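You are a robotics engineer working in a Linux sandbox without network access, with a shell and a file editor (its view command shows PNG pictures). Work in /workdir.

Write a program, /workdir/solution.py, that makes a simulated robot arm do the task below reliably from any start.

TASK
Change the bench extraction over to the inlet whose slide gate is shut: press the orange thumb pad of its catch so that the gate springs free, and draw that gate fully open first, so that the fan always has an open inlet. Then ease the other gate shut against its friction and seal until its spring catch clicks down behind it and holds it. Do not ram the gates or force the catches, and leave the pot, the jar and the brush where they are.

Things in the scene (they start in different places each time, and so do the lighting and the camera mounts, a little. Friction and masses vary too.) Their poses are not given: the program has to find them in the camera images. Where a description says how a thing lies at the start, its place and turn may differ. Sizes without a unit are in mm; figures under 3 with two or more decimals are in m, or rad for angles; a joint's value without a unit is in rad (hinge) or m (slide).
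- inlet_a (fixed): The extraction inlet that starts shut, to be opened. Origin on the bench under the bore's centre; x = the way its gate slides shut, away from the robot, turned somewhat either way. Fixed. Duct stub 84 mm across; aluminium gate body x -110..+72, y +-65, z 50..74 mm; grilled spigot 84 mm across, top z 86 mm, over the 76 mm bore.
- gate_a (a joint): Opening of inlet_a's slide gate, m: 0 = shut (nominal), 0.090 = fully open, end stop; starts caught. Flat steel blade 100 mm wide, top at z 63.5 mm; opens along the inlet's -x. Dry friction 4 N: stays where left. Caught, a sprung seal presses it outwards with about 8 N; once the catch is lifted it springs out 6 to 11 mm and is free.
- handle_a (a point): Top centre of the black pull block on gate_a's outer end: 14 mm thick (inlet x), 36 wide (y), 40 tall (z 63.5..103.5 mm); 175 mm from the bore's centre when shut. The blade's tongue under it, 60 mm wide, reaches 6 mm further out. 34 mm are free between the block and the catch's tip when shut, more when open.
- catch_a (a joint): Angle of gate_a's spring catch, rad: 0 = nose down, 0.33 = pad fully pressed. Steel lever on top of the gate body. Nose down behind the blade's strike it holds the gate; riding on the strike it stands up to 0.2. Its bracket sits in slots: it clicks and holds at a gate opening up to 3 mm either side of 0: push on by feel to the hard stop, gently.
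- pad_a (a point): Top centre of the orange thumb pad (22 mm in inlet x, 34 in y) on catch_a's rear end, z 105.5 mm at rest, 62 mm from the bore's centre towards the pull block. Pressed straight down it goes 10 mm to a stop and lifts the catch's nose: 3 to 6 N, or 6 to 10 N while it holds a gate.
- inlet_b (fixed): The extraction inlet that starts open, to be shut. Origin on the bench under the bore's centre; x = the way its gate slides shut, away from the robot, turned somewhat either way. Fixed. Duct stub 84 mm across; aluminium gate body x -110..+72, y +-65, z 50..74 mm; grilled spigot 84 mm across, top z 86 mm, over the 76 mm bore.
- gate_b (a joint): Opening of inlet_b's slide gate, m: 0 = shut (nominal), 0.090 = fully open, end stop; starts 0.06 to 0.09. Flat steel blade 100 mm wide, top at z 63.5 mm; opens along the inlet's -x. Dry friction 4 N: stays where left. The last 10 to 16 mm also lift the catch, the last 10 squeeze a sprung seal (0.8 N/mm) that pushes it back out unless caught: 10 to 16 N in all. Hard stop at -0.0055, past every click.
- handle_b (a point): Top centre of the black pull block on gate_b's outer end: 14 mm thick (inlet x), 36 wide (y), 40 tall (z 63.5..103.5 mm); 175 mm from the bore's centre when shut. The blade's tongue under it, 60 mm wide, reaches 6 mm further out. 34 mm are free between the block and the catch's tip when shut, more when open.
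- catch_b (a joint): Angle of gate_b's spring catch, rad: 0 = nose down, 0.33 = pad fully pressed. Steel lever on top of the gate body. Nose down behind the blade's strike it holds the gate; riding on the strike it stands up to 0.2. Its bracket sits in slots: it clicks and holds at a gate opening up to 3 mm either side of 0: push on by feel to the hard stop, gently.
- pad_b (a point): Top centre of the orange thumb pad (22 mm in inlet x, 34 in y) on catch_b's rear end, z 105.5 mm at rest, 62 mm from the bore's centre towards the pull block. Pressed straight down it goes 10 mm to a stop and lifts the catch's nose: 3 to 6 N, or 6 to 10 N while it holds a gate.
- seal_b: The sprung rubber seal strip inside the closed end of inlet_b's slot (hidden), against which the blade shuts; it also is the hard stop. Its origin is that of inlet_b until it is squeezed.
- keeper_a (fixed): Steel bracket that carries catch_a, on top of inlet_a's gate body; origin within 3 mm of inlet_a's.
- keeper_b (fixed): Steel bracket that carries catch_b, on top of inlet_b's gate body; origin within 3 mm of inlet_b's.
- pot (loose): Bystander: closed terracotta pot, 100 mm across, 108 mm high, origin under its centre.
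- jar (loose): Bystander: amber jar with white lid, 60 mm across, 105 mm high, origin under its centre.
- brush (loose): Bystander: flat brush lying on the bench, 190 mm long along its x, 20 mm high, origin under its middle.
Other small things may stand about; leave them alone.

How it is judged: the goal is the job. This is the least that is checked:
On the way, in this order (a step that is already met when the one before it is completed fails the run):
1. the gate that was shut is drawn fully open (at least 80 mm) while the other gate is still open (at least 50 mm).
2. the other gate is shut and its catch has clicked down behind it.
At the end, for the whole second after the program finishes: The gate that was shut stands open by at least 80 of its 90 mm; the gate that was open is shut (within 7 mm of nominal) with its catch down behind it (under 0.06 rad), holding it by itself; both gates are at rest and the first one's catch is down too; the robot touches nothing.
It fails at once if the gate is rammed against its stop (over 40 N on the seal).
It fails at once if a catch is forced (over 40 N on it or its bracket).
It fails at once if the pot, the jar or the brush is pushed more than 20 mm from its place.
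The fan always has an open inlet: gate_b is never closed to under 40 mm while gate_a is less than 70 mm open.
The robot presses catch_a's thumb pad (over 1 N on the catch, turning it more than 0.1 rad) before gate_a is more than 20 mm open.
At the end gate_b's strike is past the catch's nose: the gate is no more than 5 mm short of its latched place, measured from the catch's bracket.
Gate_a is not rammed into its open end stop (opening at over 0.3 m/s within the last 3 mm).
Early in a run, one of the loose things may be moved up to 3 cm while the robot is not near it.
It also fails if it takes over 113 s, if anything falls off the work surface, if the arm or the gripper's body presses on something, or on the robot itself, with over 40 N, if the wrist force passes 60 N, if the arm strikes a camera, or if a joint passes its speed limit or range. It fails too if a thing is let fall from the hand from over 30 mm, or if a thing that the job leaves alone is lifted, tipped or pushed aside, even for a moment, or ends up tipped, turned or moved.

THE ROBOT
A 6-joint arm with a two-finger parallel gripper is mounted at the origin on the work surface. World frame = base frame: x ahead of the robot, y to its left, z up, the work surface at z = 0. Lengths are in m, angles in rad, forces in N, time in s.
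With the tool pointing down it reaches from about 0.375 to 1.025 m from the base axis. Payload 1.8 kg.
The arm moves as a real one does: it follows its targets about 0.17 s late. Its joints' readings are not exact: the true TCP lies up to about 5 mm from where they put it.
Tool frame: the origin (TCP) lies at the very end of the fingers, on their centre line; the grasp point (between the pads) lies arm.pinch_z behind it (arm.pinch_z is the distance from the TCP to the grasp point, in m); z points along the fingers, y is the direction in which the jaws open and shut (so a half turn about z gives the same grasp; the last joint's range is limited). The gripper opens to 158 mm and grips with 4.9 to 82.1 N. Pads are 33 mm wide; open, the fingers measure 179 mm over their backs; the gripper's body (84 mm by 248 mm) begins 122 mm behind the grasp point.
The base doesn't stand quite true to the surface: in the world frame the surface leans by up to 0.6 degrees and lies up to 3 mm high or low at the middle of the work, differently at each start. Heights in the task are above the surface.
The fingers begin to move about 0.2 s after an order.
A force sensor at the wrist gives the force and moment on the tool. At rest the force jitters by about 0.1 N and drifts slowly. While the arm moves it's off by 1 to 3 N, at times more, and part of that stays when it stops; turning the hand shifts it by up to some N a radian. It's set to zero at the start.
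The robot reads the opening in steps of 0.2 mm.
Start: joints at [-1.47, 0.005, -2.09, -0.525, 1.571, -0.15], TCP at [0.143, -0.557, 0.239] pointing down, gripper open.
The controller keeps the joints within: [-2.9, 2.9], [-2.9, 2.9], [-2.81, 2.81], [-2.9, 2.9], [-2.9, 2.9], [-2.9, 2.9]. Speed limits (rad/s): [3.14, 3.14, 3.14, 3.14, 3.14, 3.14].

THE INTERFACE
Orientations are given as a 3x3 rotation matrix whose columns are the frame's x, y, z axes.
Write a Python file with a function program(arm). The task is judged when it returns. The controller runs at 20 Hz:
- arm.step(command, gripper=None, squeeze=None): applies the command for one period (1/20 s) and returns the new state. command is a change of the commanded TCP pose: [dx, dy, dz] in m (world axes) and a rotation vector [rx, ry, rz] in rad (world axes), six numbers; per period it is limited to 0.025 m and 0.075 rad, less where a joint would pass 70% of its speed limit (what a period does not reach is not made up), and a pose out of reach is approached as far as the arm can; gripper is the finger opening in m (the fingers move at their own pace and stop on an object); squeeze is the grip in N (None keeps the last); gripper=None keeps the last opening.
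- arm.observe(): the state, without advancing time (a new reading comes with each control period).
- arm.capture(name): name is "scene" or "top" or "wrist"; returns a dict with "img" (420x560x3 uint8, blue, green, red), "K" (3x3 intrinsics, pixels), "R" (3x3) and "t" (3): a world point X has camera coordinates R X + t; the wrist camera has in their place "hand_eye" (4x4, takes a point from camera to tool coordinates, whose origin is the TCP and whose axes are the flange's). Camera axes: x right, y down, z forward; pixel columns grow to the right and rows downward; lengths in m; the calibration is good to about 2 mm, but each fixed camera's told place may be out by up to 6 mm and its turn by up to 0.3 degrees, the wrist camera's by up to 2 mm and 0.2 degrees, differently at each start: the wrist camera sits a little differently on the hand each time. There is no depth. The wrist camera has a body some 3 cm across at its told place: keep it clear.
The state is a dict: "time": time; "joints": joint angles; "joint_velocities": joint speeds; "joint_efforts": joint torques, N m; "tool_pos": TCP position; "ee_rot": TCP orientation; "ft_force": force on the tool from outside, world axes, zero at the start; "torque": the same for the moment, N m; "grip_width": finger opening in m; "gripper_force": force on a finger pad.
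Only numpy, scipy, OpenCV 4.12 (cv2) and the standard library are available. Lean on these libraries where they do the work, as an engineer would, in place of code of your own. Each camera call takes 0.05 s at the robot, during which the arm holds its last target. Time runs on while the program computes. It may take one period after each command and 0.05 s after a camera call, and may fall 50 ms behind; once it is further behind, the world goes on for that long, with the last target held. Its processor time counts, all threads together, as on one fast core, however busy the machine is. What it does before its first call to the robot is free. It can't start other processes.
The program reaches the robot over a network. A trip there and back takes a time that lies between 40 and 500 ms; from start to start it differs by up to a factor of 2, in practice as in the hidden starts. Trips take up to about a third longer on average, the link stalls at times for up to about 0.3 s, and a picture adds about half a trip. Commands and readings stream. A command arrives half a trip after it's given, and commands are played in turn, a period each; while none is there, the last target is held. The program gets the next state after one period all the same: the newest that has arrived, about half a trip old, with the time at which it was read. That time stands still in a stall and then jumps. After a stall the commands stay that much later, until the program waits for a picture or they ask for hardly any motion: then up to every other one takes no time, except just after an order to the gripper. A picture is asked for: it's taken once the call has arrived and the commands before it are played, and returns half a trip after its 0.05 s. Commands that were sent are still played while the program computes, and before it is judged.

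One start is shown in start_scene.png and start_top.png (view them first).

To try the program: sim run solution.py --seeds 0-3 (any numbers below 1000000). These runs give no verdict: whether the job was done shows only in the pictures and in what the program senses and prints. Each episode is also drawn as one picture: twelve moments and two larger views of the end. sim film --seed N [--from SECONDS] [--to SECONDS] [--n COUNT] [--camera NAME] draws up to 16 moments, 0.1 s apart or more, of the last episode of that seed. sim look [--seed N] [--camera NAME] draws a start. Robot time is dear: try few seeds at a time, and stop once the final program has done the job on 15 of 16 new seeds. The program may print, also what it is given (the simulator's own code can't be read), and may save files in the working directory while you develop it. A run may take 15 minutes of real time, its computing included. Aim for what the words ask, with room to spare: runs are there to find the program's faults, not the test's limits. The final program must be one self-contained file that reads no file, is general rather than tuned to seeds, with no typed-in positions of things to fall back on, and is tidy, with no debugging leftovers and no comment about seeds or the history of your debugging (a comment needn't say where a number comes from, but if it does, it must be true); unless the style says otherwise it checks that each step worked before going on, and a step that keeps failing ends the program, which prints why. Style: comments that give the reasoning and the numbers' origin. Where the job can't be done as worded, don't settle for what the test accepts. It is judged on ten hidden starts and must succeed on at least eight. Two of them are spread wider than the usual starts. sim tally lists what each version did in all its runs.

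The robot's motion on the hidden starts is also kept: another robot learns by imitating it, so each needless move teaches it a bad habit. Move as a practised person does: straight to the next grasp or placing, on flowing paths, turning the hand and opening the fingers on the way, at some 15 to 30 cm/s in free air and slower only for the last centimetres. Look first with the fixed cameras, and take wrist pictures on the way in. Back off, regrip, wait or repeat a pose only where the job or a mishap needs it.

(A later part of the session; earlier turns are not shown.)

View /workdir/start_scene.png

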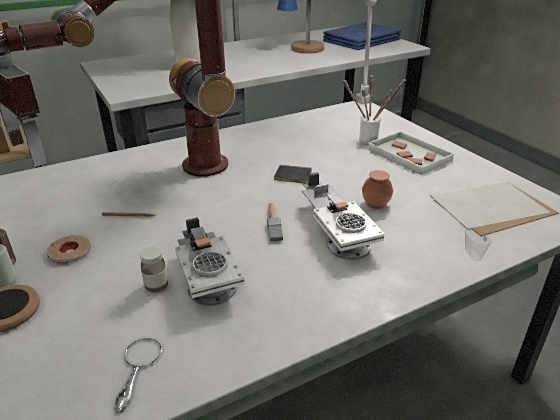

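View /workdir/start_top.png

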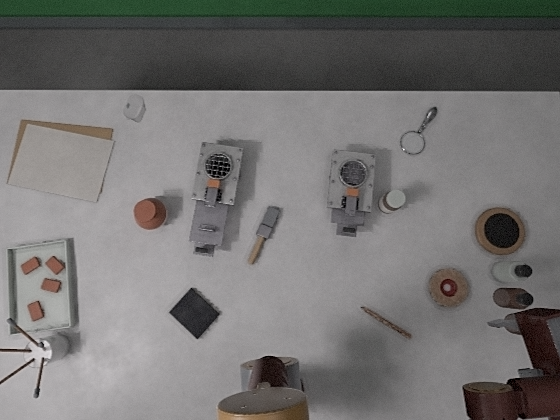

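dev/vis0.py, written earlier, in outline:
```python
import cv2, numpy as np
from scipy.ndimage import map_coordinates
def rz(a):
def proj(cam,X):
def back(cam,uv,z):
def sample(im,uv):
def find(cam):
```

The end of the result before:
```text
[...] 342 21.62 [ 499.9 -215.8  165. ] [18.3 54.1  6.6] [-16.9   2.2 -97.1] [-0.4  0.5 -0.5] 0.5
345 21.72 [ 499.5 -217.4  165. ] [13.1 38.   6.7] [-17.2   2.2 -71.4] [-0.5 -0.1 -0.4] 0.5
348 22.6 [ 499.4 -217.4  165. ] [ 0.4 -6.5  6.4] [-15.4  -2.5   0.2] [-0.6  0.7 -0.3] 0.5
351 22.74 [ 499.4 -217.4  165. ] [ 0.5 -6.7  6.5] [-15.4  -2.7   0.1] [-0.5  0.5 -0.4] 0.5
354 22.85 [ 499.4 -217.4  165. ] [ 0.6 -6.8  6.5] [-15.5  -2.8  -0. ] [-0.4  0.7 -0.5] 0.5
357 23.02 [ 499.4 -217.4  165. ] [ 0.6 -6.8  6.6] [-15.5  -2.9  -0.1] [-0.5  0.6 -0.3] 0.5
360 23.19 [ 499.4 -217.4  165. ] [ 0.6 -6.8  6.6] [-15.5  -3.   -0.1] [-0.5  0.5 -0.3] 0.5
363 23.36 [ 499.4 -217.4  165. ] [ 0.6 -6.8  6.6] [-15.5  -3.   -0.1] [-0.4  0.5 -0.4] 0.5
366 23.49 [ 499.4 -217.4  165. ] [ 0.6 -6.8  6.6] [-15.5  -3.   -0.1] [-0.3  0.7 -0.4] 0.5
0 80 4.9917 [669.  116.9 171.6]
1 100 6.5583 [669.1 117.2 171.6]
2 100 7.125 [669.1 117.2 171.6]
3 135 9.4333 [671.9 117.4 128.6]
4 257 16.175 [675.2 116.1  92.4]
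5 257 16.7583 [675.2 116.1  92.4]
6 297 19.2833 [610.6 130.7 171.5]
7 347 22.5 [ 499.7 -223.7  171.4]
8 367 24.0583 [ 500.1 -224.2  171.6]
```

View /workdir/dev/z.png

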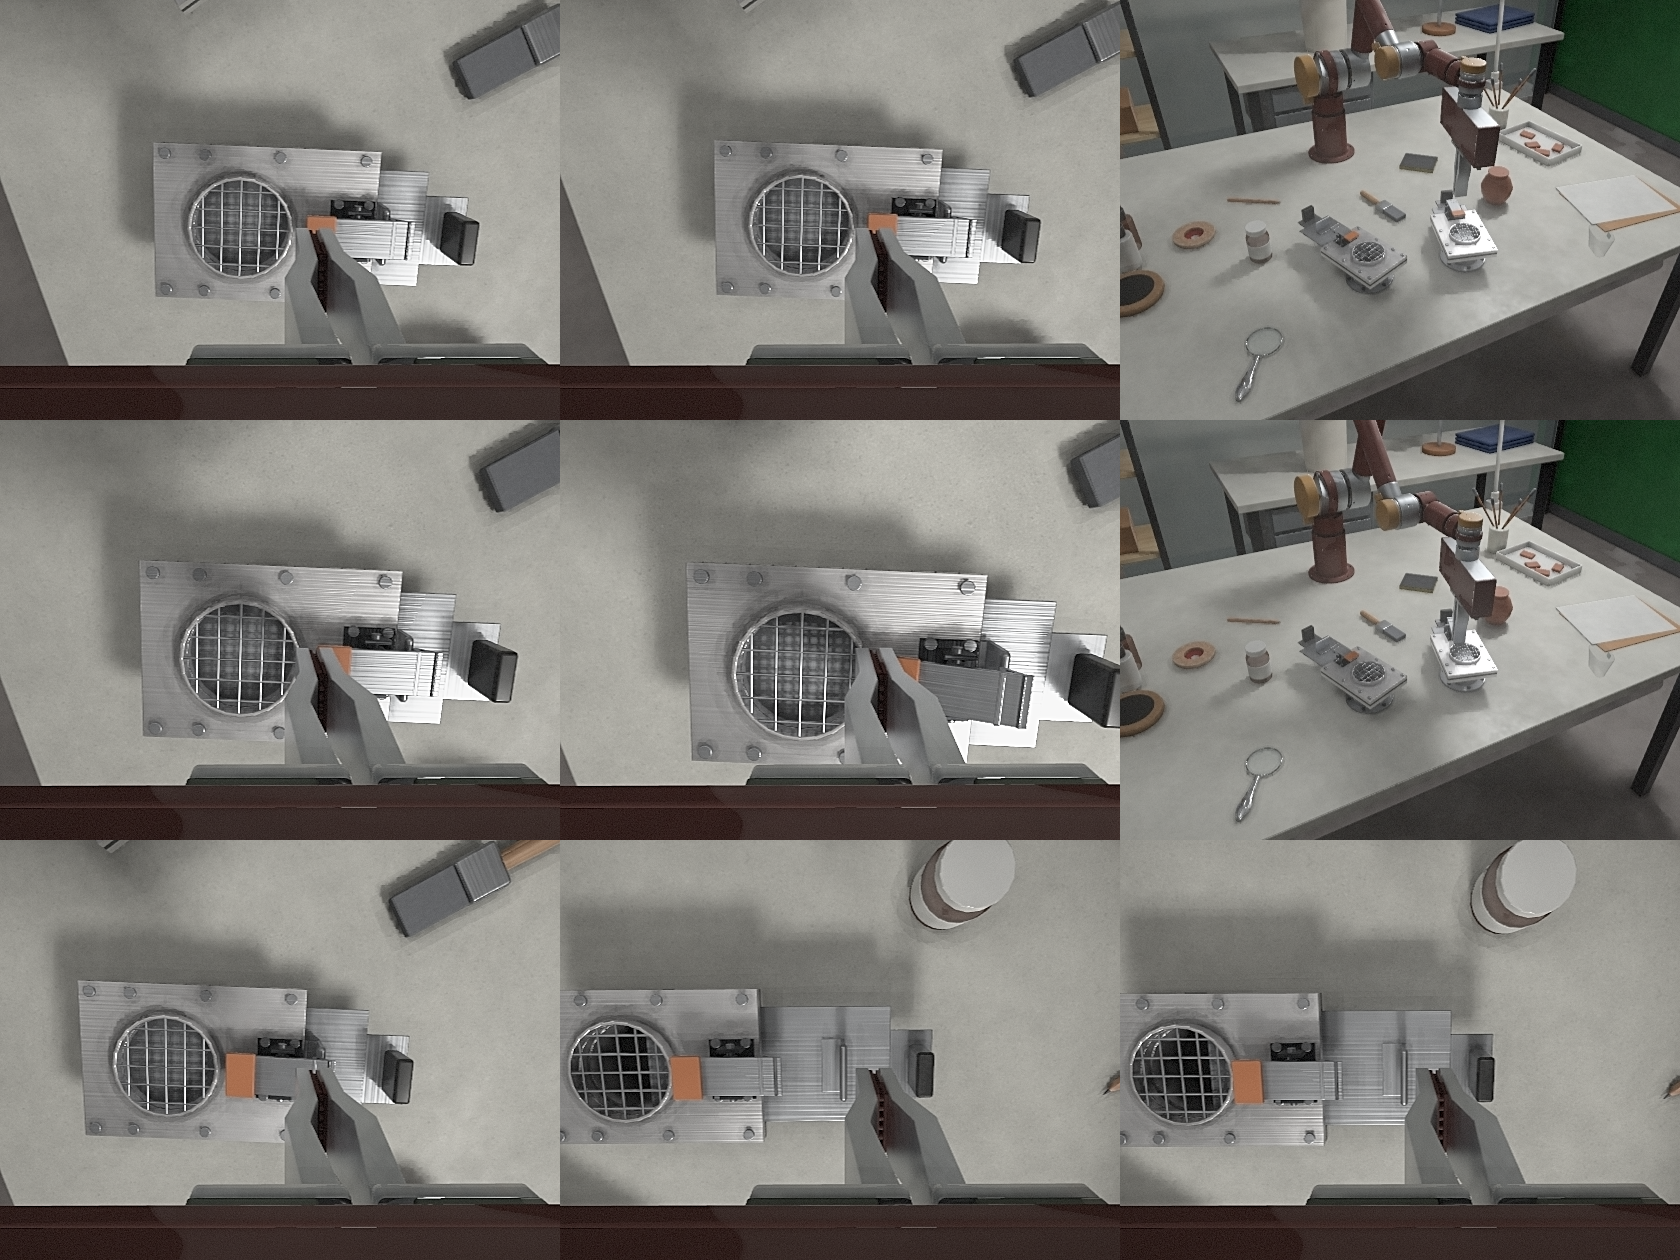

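```bash
cd /workdir; cat > dev/kin.py <<'E'
import pickle,numpy as np,cv2
from scipy.optimize import least_squares
np.set_printoptions(precision=4, suppress=True, linewidth=200)
top,a,b,log,pics=pickle.load(open('/workdir/dev/e0.pkl','rb'))
Q=np.array([l[2]['joints'] for l in log]);P=np.array([l[2]['tool_pos'] for l in log]);Z=np.array([l[2]['ee_rot'][:,2] for l in log])
print(Q[::25])
r=P[:,0]*np.cos(Q[:,0])+P[:,1]*np.sin(Q[:,0]); lat=-P[:,0]*np.sin(Q[:,0])+P[:,1]*np.cos(Q[:,0])
print(lat[::25])
for s2 in(1,-1):
  for s3 in (1,-1):
    a2=s2*Q[:,1];a3=a2+s3*Q[:,2]
    zr=Z[:,0]*np.cos(Q[:,0])+Z[:,1]*np.sin(Q[:,0])
    def res(x):
        return np.r_[x[0]+x[2]*np.sin(a2)+x[3]*np.sin(a3)+x[4]*zr-r, x[1]+x[2]*np.cos(a2)+x[3]*np.cos(a3)+x[0]*zr-P[:,2]]
    o=least_squares(res,[0,0,.5,.5,.3]);print(s2,s3,o.x,np.abs(o.fun).max())
im=pics[6]['img'];cv2.imwrite('dev/z.png',cv2.resize(im[120:370,60:440],None,fx=4,fy=4,interpolation=cv2.INTER_CUBIC))
im=pics[5]['img'];cv2.imwrite('dev/z2.png',cv2.resize(im[100:280,280:420],None,fx=6,fy=6,interpolation=cv2.INTER_CUBIC))
E
python3 dev/kin.py
```

View /workdir/dev/z.png

View /workdir/dev/z2.png

```text
[[-1.4705  0.0057 -2.1    -0.5185  1.5708 -0.1505]
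 [-1.4054 -0.0564 -2.1607 -0.5347  1.5706 -0.0569]
 [-0.6629 -0.2223 -2.3822 -0.5957  1.5657  0.9001]
 [-0.011   0.226  -2.0116 -0.6699  1.5596  1.755 ]
 [ 0.0527  0.3136 -1.906  -0.6421  1.5564  1.8505]
 [ 0.0526  0.374  -1.9311 -0.7261  1.5564  1.8505]
 [ 0.0513  0.3872 -1.9367 -0.7464  1.5564  1.8493]
 [ 0.0513  0.4025 -1.9432 -0.7684  1.5564  1.8493]
 [ 0.0513  0.4199 -1.9498 -0.7923  1.5564  1.8493]
 [ 0.0508  0.4362 -1.9546 -0.8158  1.5558  1.8495]
 [ 0.0513  0.4475 -1.9592 -0.8377  1.5547  1.8479]
 [ 0.0507  0.4268 -1.9732 -0.8347  1.5566  1.8498]
 [ 0.0792  0.2091 -2.0471 -0.6782  1.5567  1.8772]
 [-0.0413  0.1396 -2.1345 -0.6949  1.5556  1.632 ]
 [-0.5729  0.0485 -2.2479 -0.7361  1.5593  0.6487]]
[0.0862 0.0862 0.0847 0.0828 0.0818 0.0818 0.0818 0.0818 0.0818 0.0817 0.0813 0.0819 0.0819 0.0816 0.0827]
1 1 [ 0.4726 -0.1416  0.2915 -0.0869 -0.7796] 0.046106978650518105
1 -1 [ 0.2    -0.0012  0.4517  0.423   0.3055] 4.836635366813058e-05
-1 1 [ 0.9974  0.6683 -0.1561  0.559  -3.4767] 0.08645479997038619
-1 -1 [ 0.6622  0.4999 -0.396  -0.1497 -2.117 ] 0.06381065832057867
```

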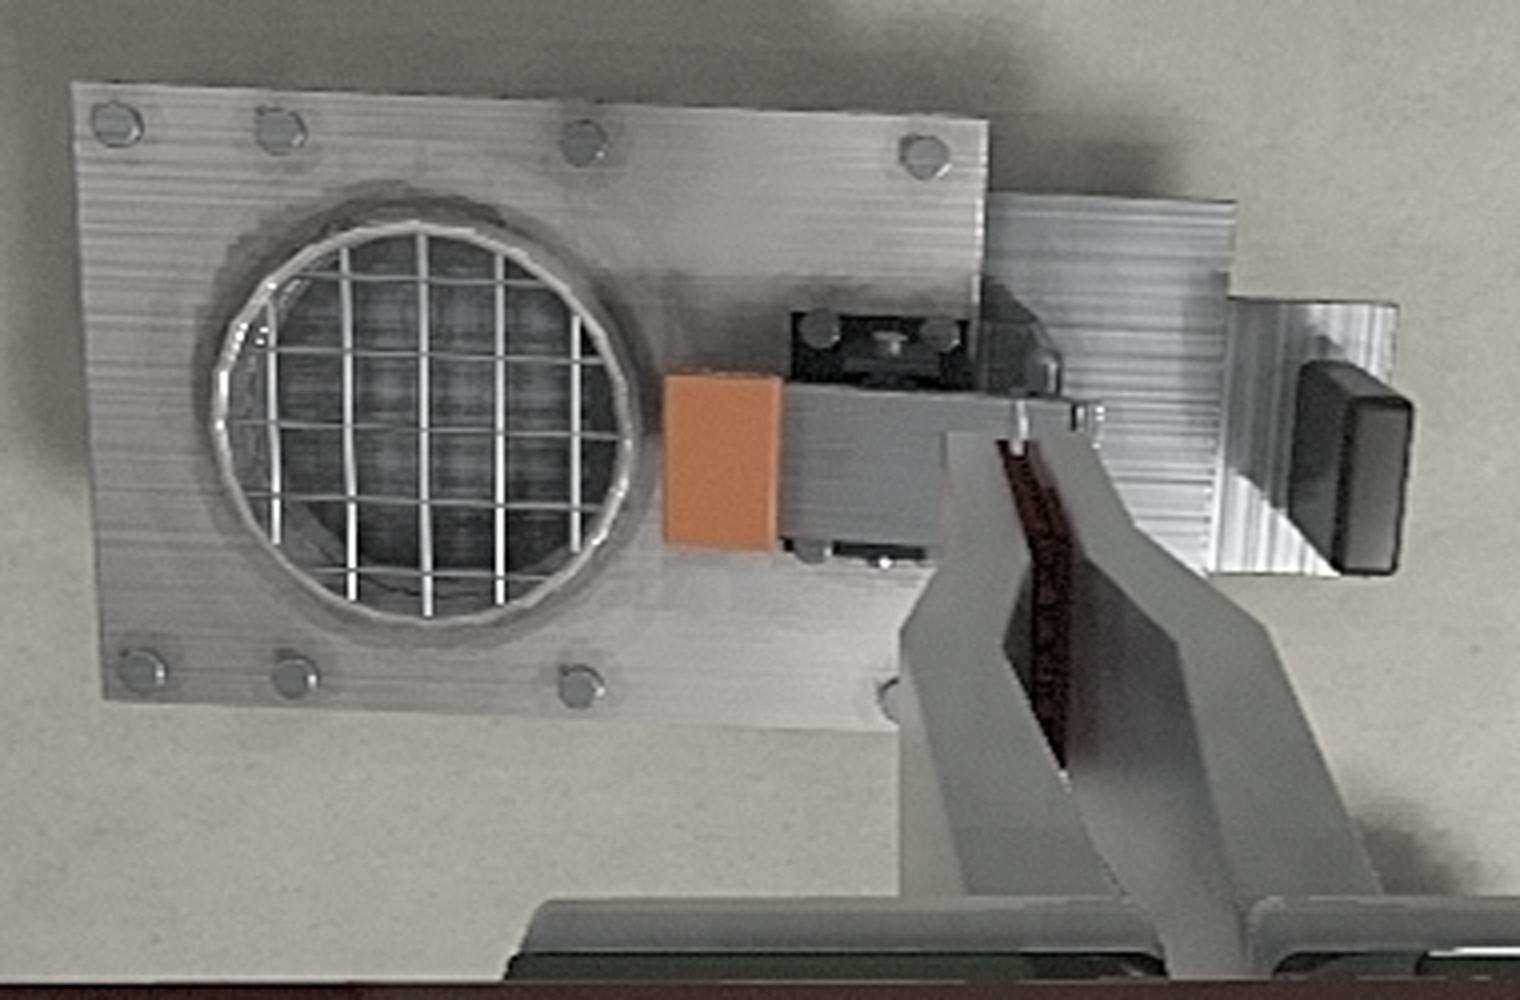

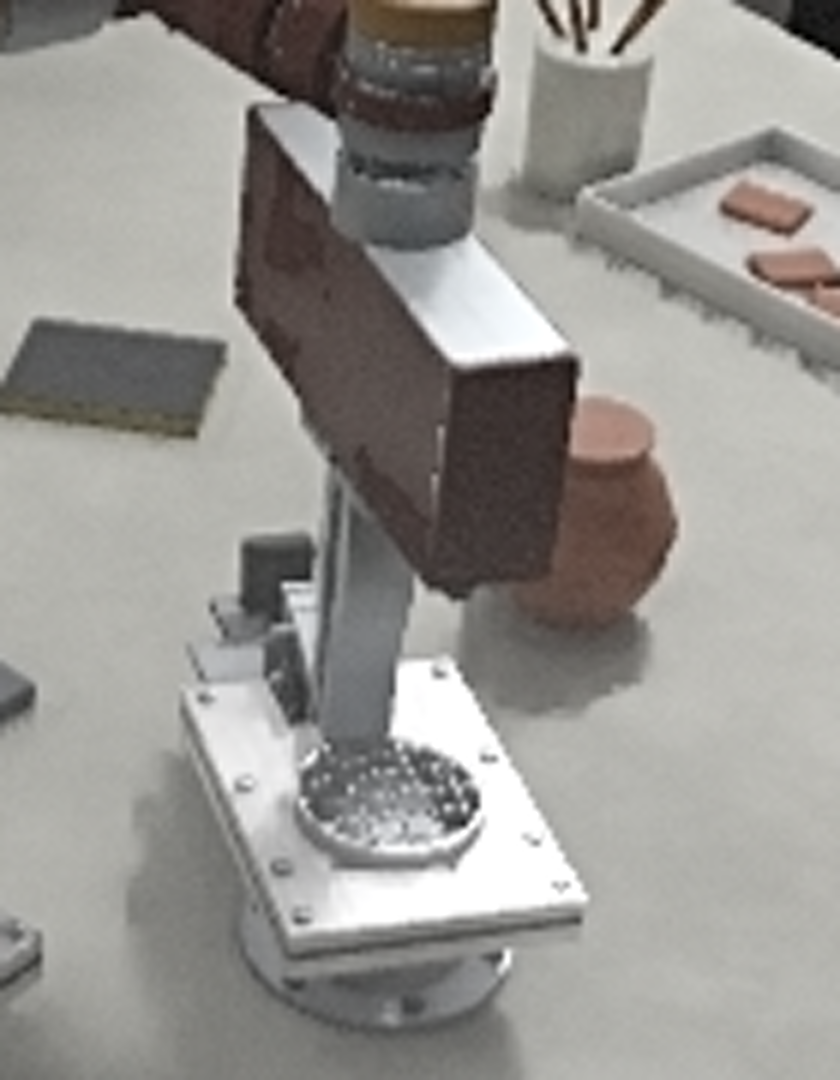

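```bash
cd /workdir; cat > dev/meas.py <<'E'
import pickle,numpy as np,cv2,sys
sys.path.insert(0,'dev')
from vis0 import *
from scipy.optimize import least_squares
np.set_printoptions(precision=4, suppress=True, linewidth=200)
top,a,b,log,pics=pickle.load(open('/workdir/dev/e0.pkl','rb'))
def wc(c):
    T=np.eye(4);T[:3,:3]=c['s']['ee_rot'];T[:3,3]=c['s']['tool_pos'];T=np.linalg.inv(T@c['hand_eye'])
    return dict(img=c['img'],K=c['K'],R=T[:3,:3],t=T[:3,3])
c=wc(pics[6])
uv=np.array([[72,82],[105,698],[988,121],[667,376],[665,547],[779,378],[775,550]])/4+[60,120]-0.375
X=np.array([[72,-65,74],[72,65,74],[-110,-65,74],[-51,-17,105.5],[-51,17,105.5],[-73,-17,105.5],[-73,17,105.5]])/1e3
def f(x):
    Y=X.copy();Y[3:,0]+=x[4]
    return (proj(c,Y@rz(x[3]).T+x[:3])-uv).ravel()
o=least_squares(f,[*a[1],a[2],0]);print(o.x,o.fun,a)
x=o.x
rows=[]
for z in (.0635,.076,.086,.1035):
    gx,gy=np.meshgrid(np.arange(80,-220,-.2),np.arange(-70,10 if z!=.086 else 10,.2))
    P=np.stack([gx/1e3,gy/1e3,0*gx+z],-1)@rz(x[3]).T+x[:3]
    u=proj(c,P).astype(np.float32)
    im=cv2.remap(c['img'],u[...,0],u[...,1],cv2.INTER_CUBIC)
    for k in range(80,-220,-10):
        X0=(80-k)*5; cv2.line(im,(X0,0),(X0,400),(0,255,0),1) if k%50==0 else cv2.line(im,(X0,0),(X0,12),(0,255,0),1); cv2.putText(im,str(k),(X0-12,24),0,.35,(0,0,255))
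    for k in range(-70,10,10): cv2.line(im,(0,(k+70)*5),(20,(k+70)*5),(0,255,0),1)
    rows.append(im)
cv2.imwrite('dev/z.png',np.vstack(rows))
cv2.imwrite('dev/z2.png',np.vstack([cv2.resize(pics[8]['img'][130:330,0:400],None,fx=4,fy=4,interpolation=cv2.INTER_CUBIC),cv2.resize(pics[4]['img'][130:330,160:560],None,fx=4,fy=4,interpolation=cv2.INTER_CUBIC)]))
E
python3 dev/meas.py
```

View /workdir/dev/z.png

View /workdir/dev/z2.png

```text
[ 0.7188  0.1111 -0.0038 -0.2679  0.0007] [ 0.1371 -0.031   0.3403 -0.325  -0.4295 -0.3897 -0.6212 -0.5442 -0.8136  0.389   0.8656  0.1152  0.5404  0.7398] (np.float32(0.47978926), array([ 0.7269,  0.1106, -0.    ]), np.float64(-0.22689280275926285), np.float64(0.0))
```

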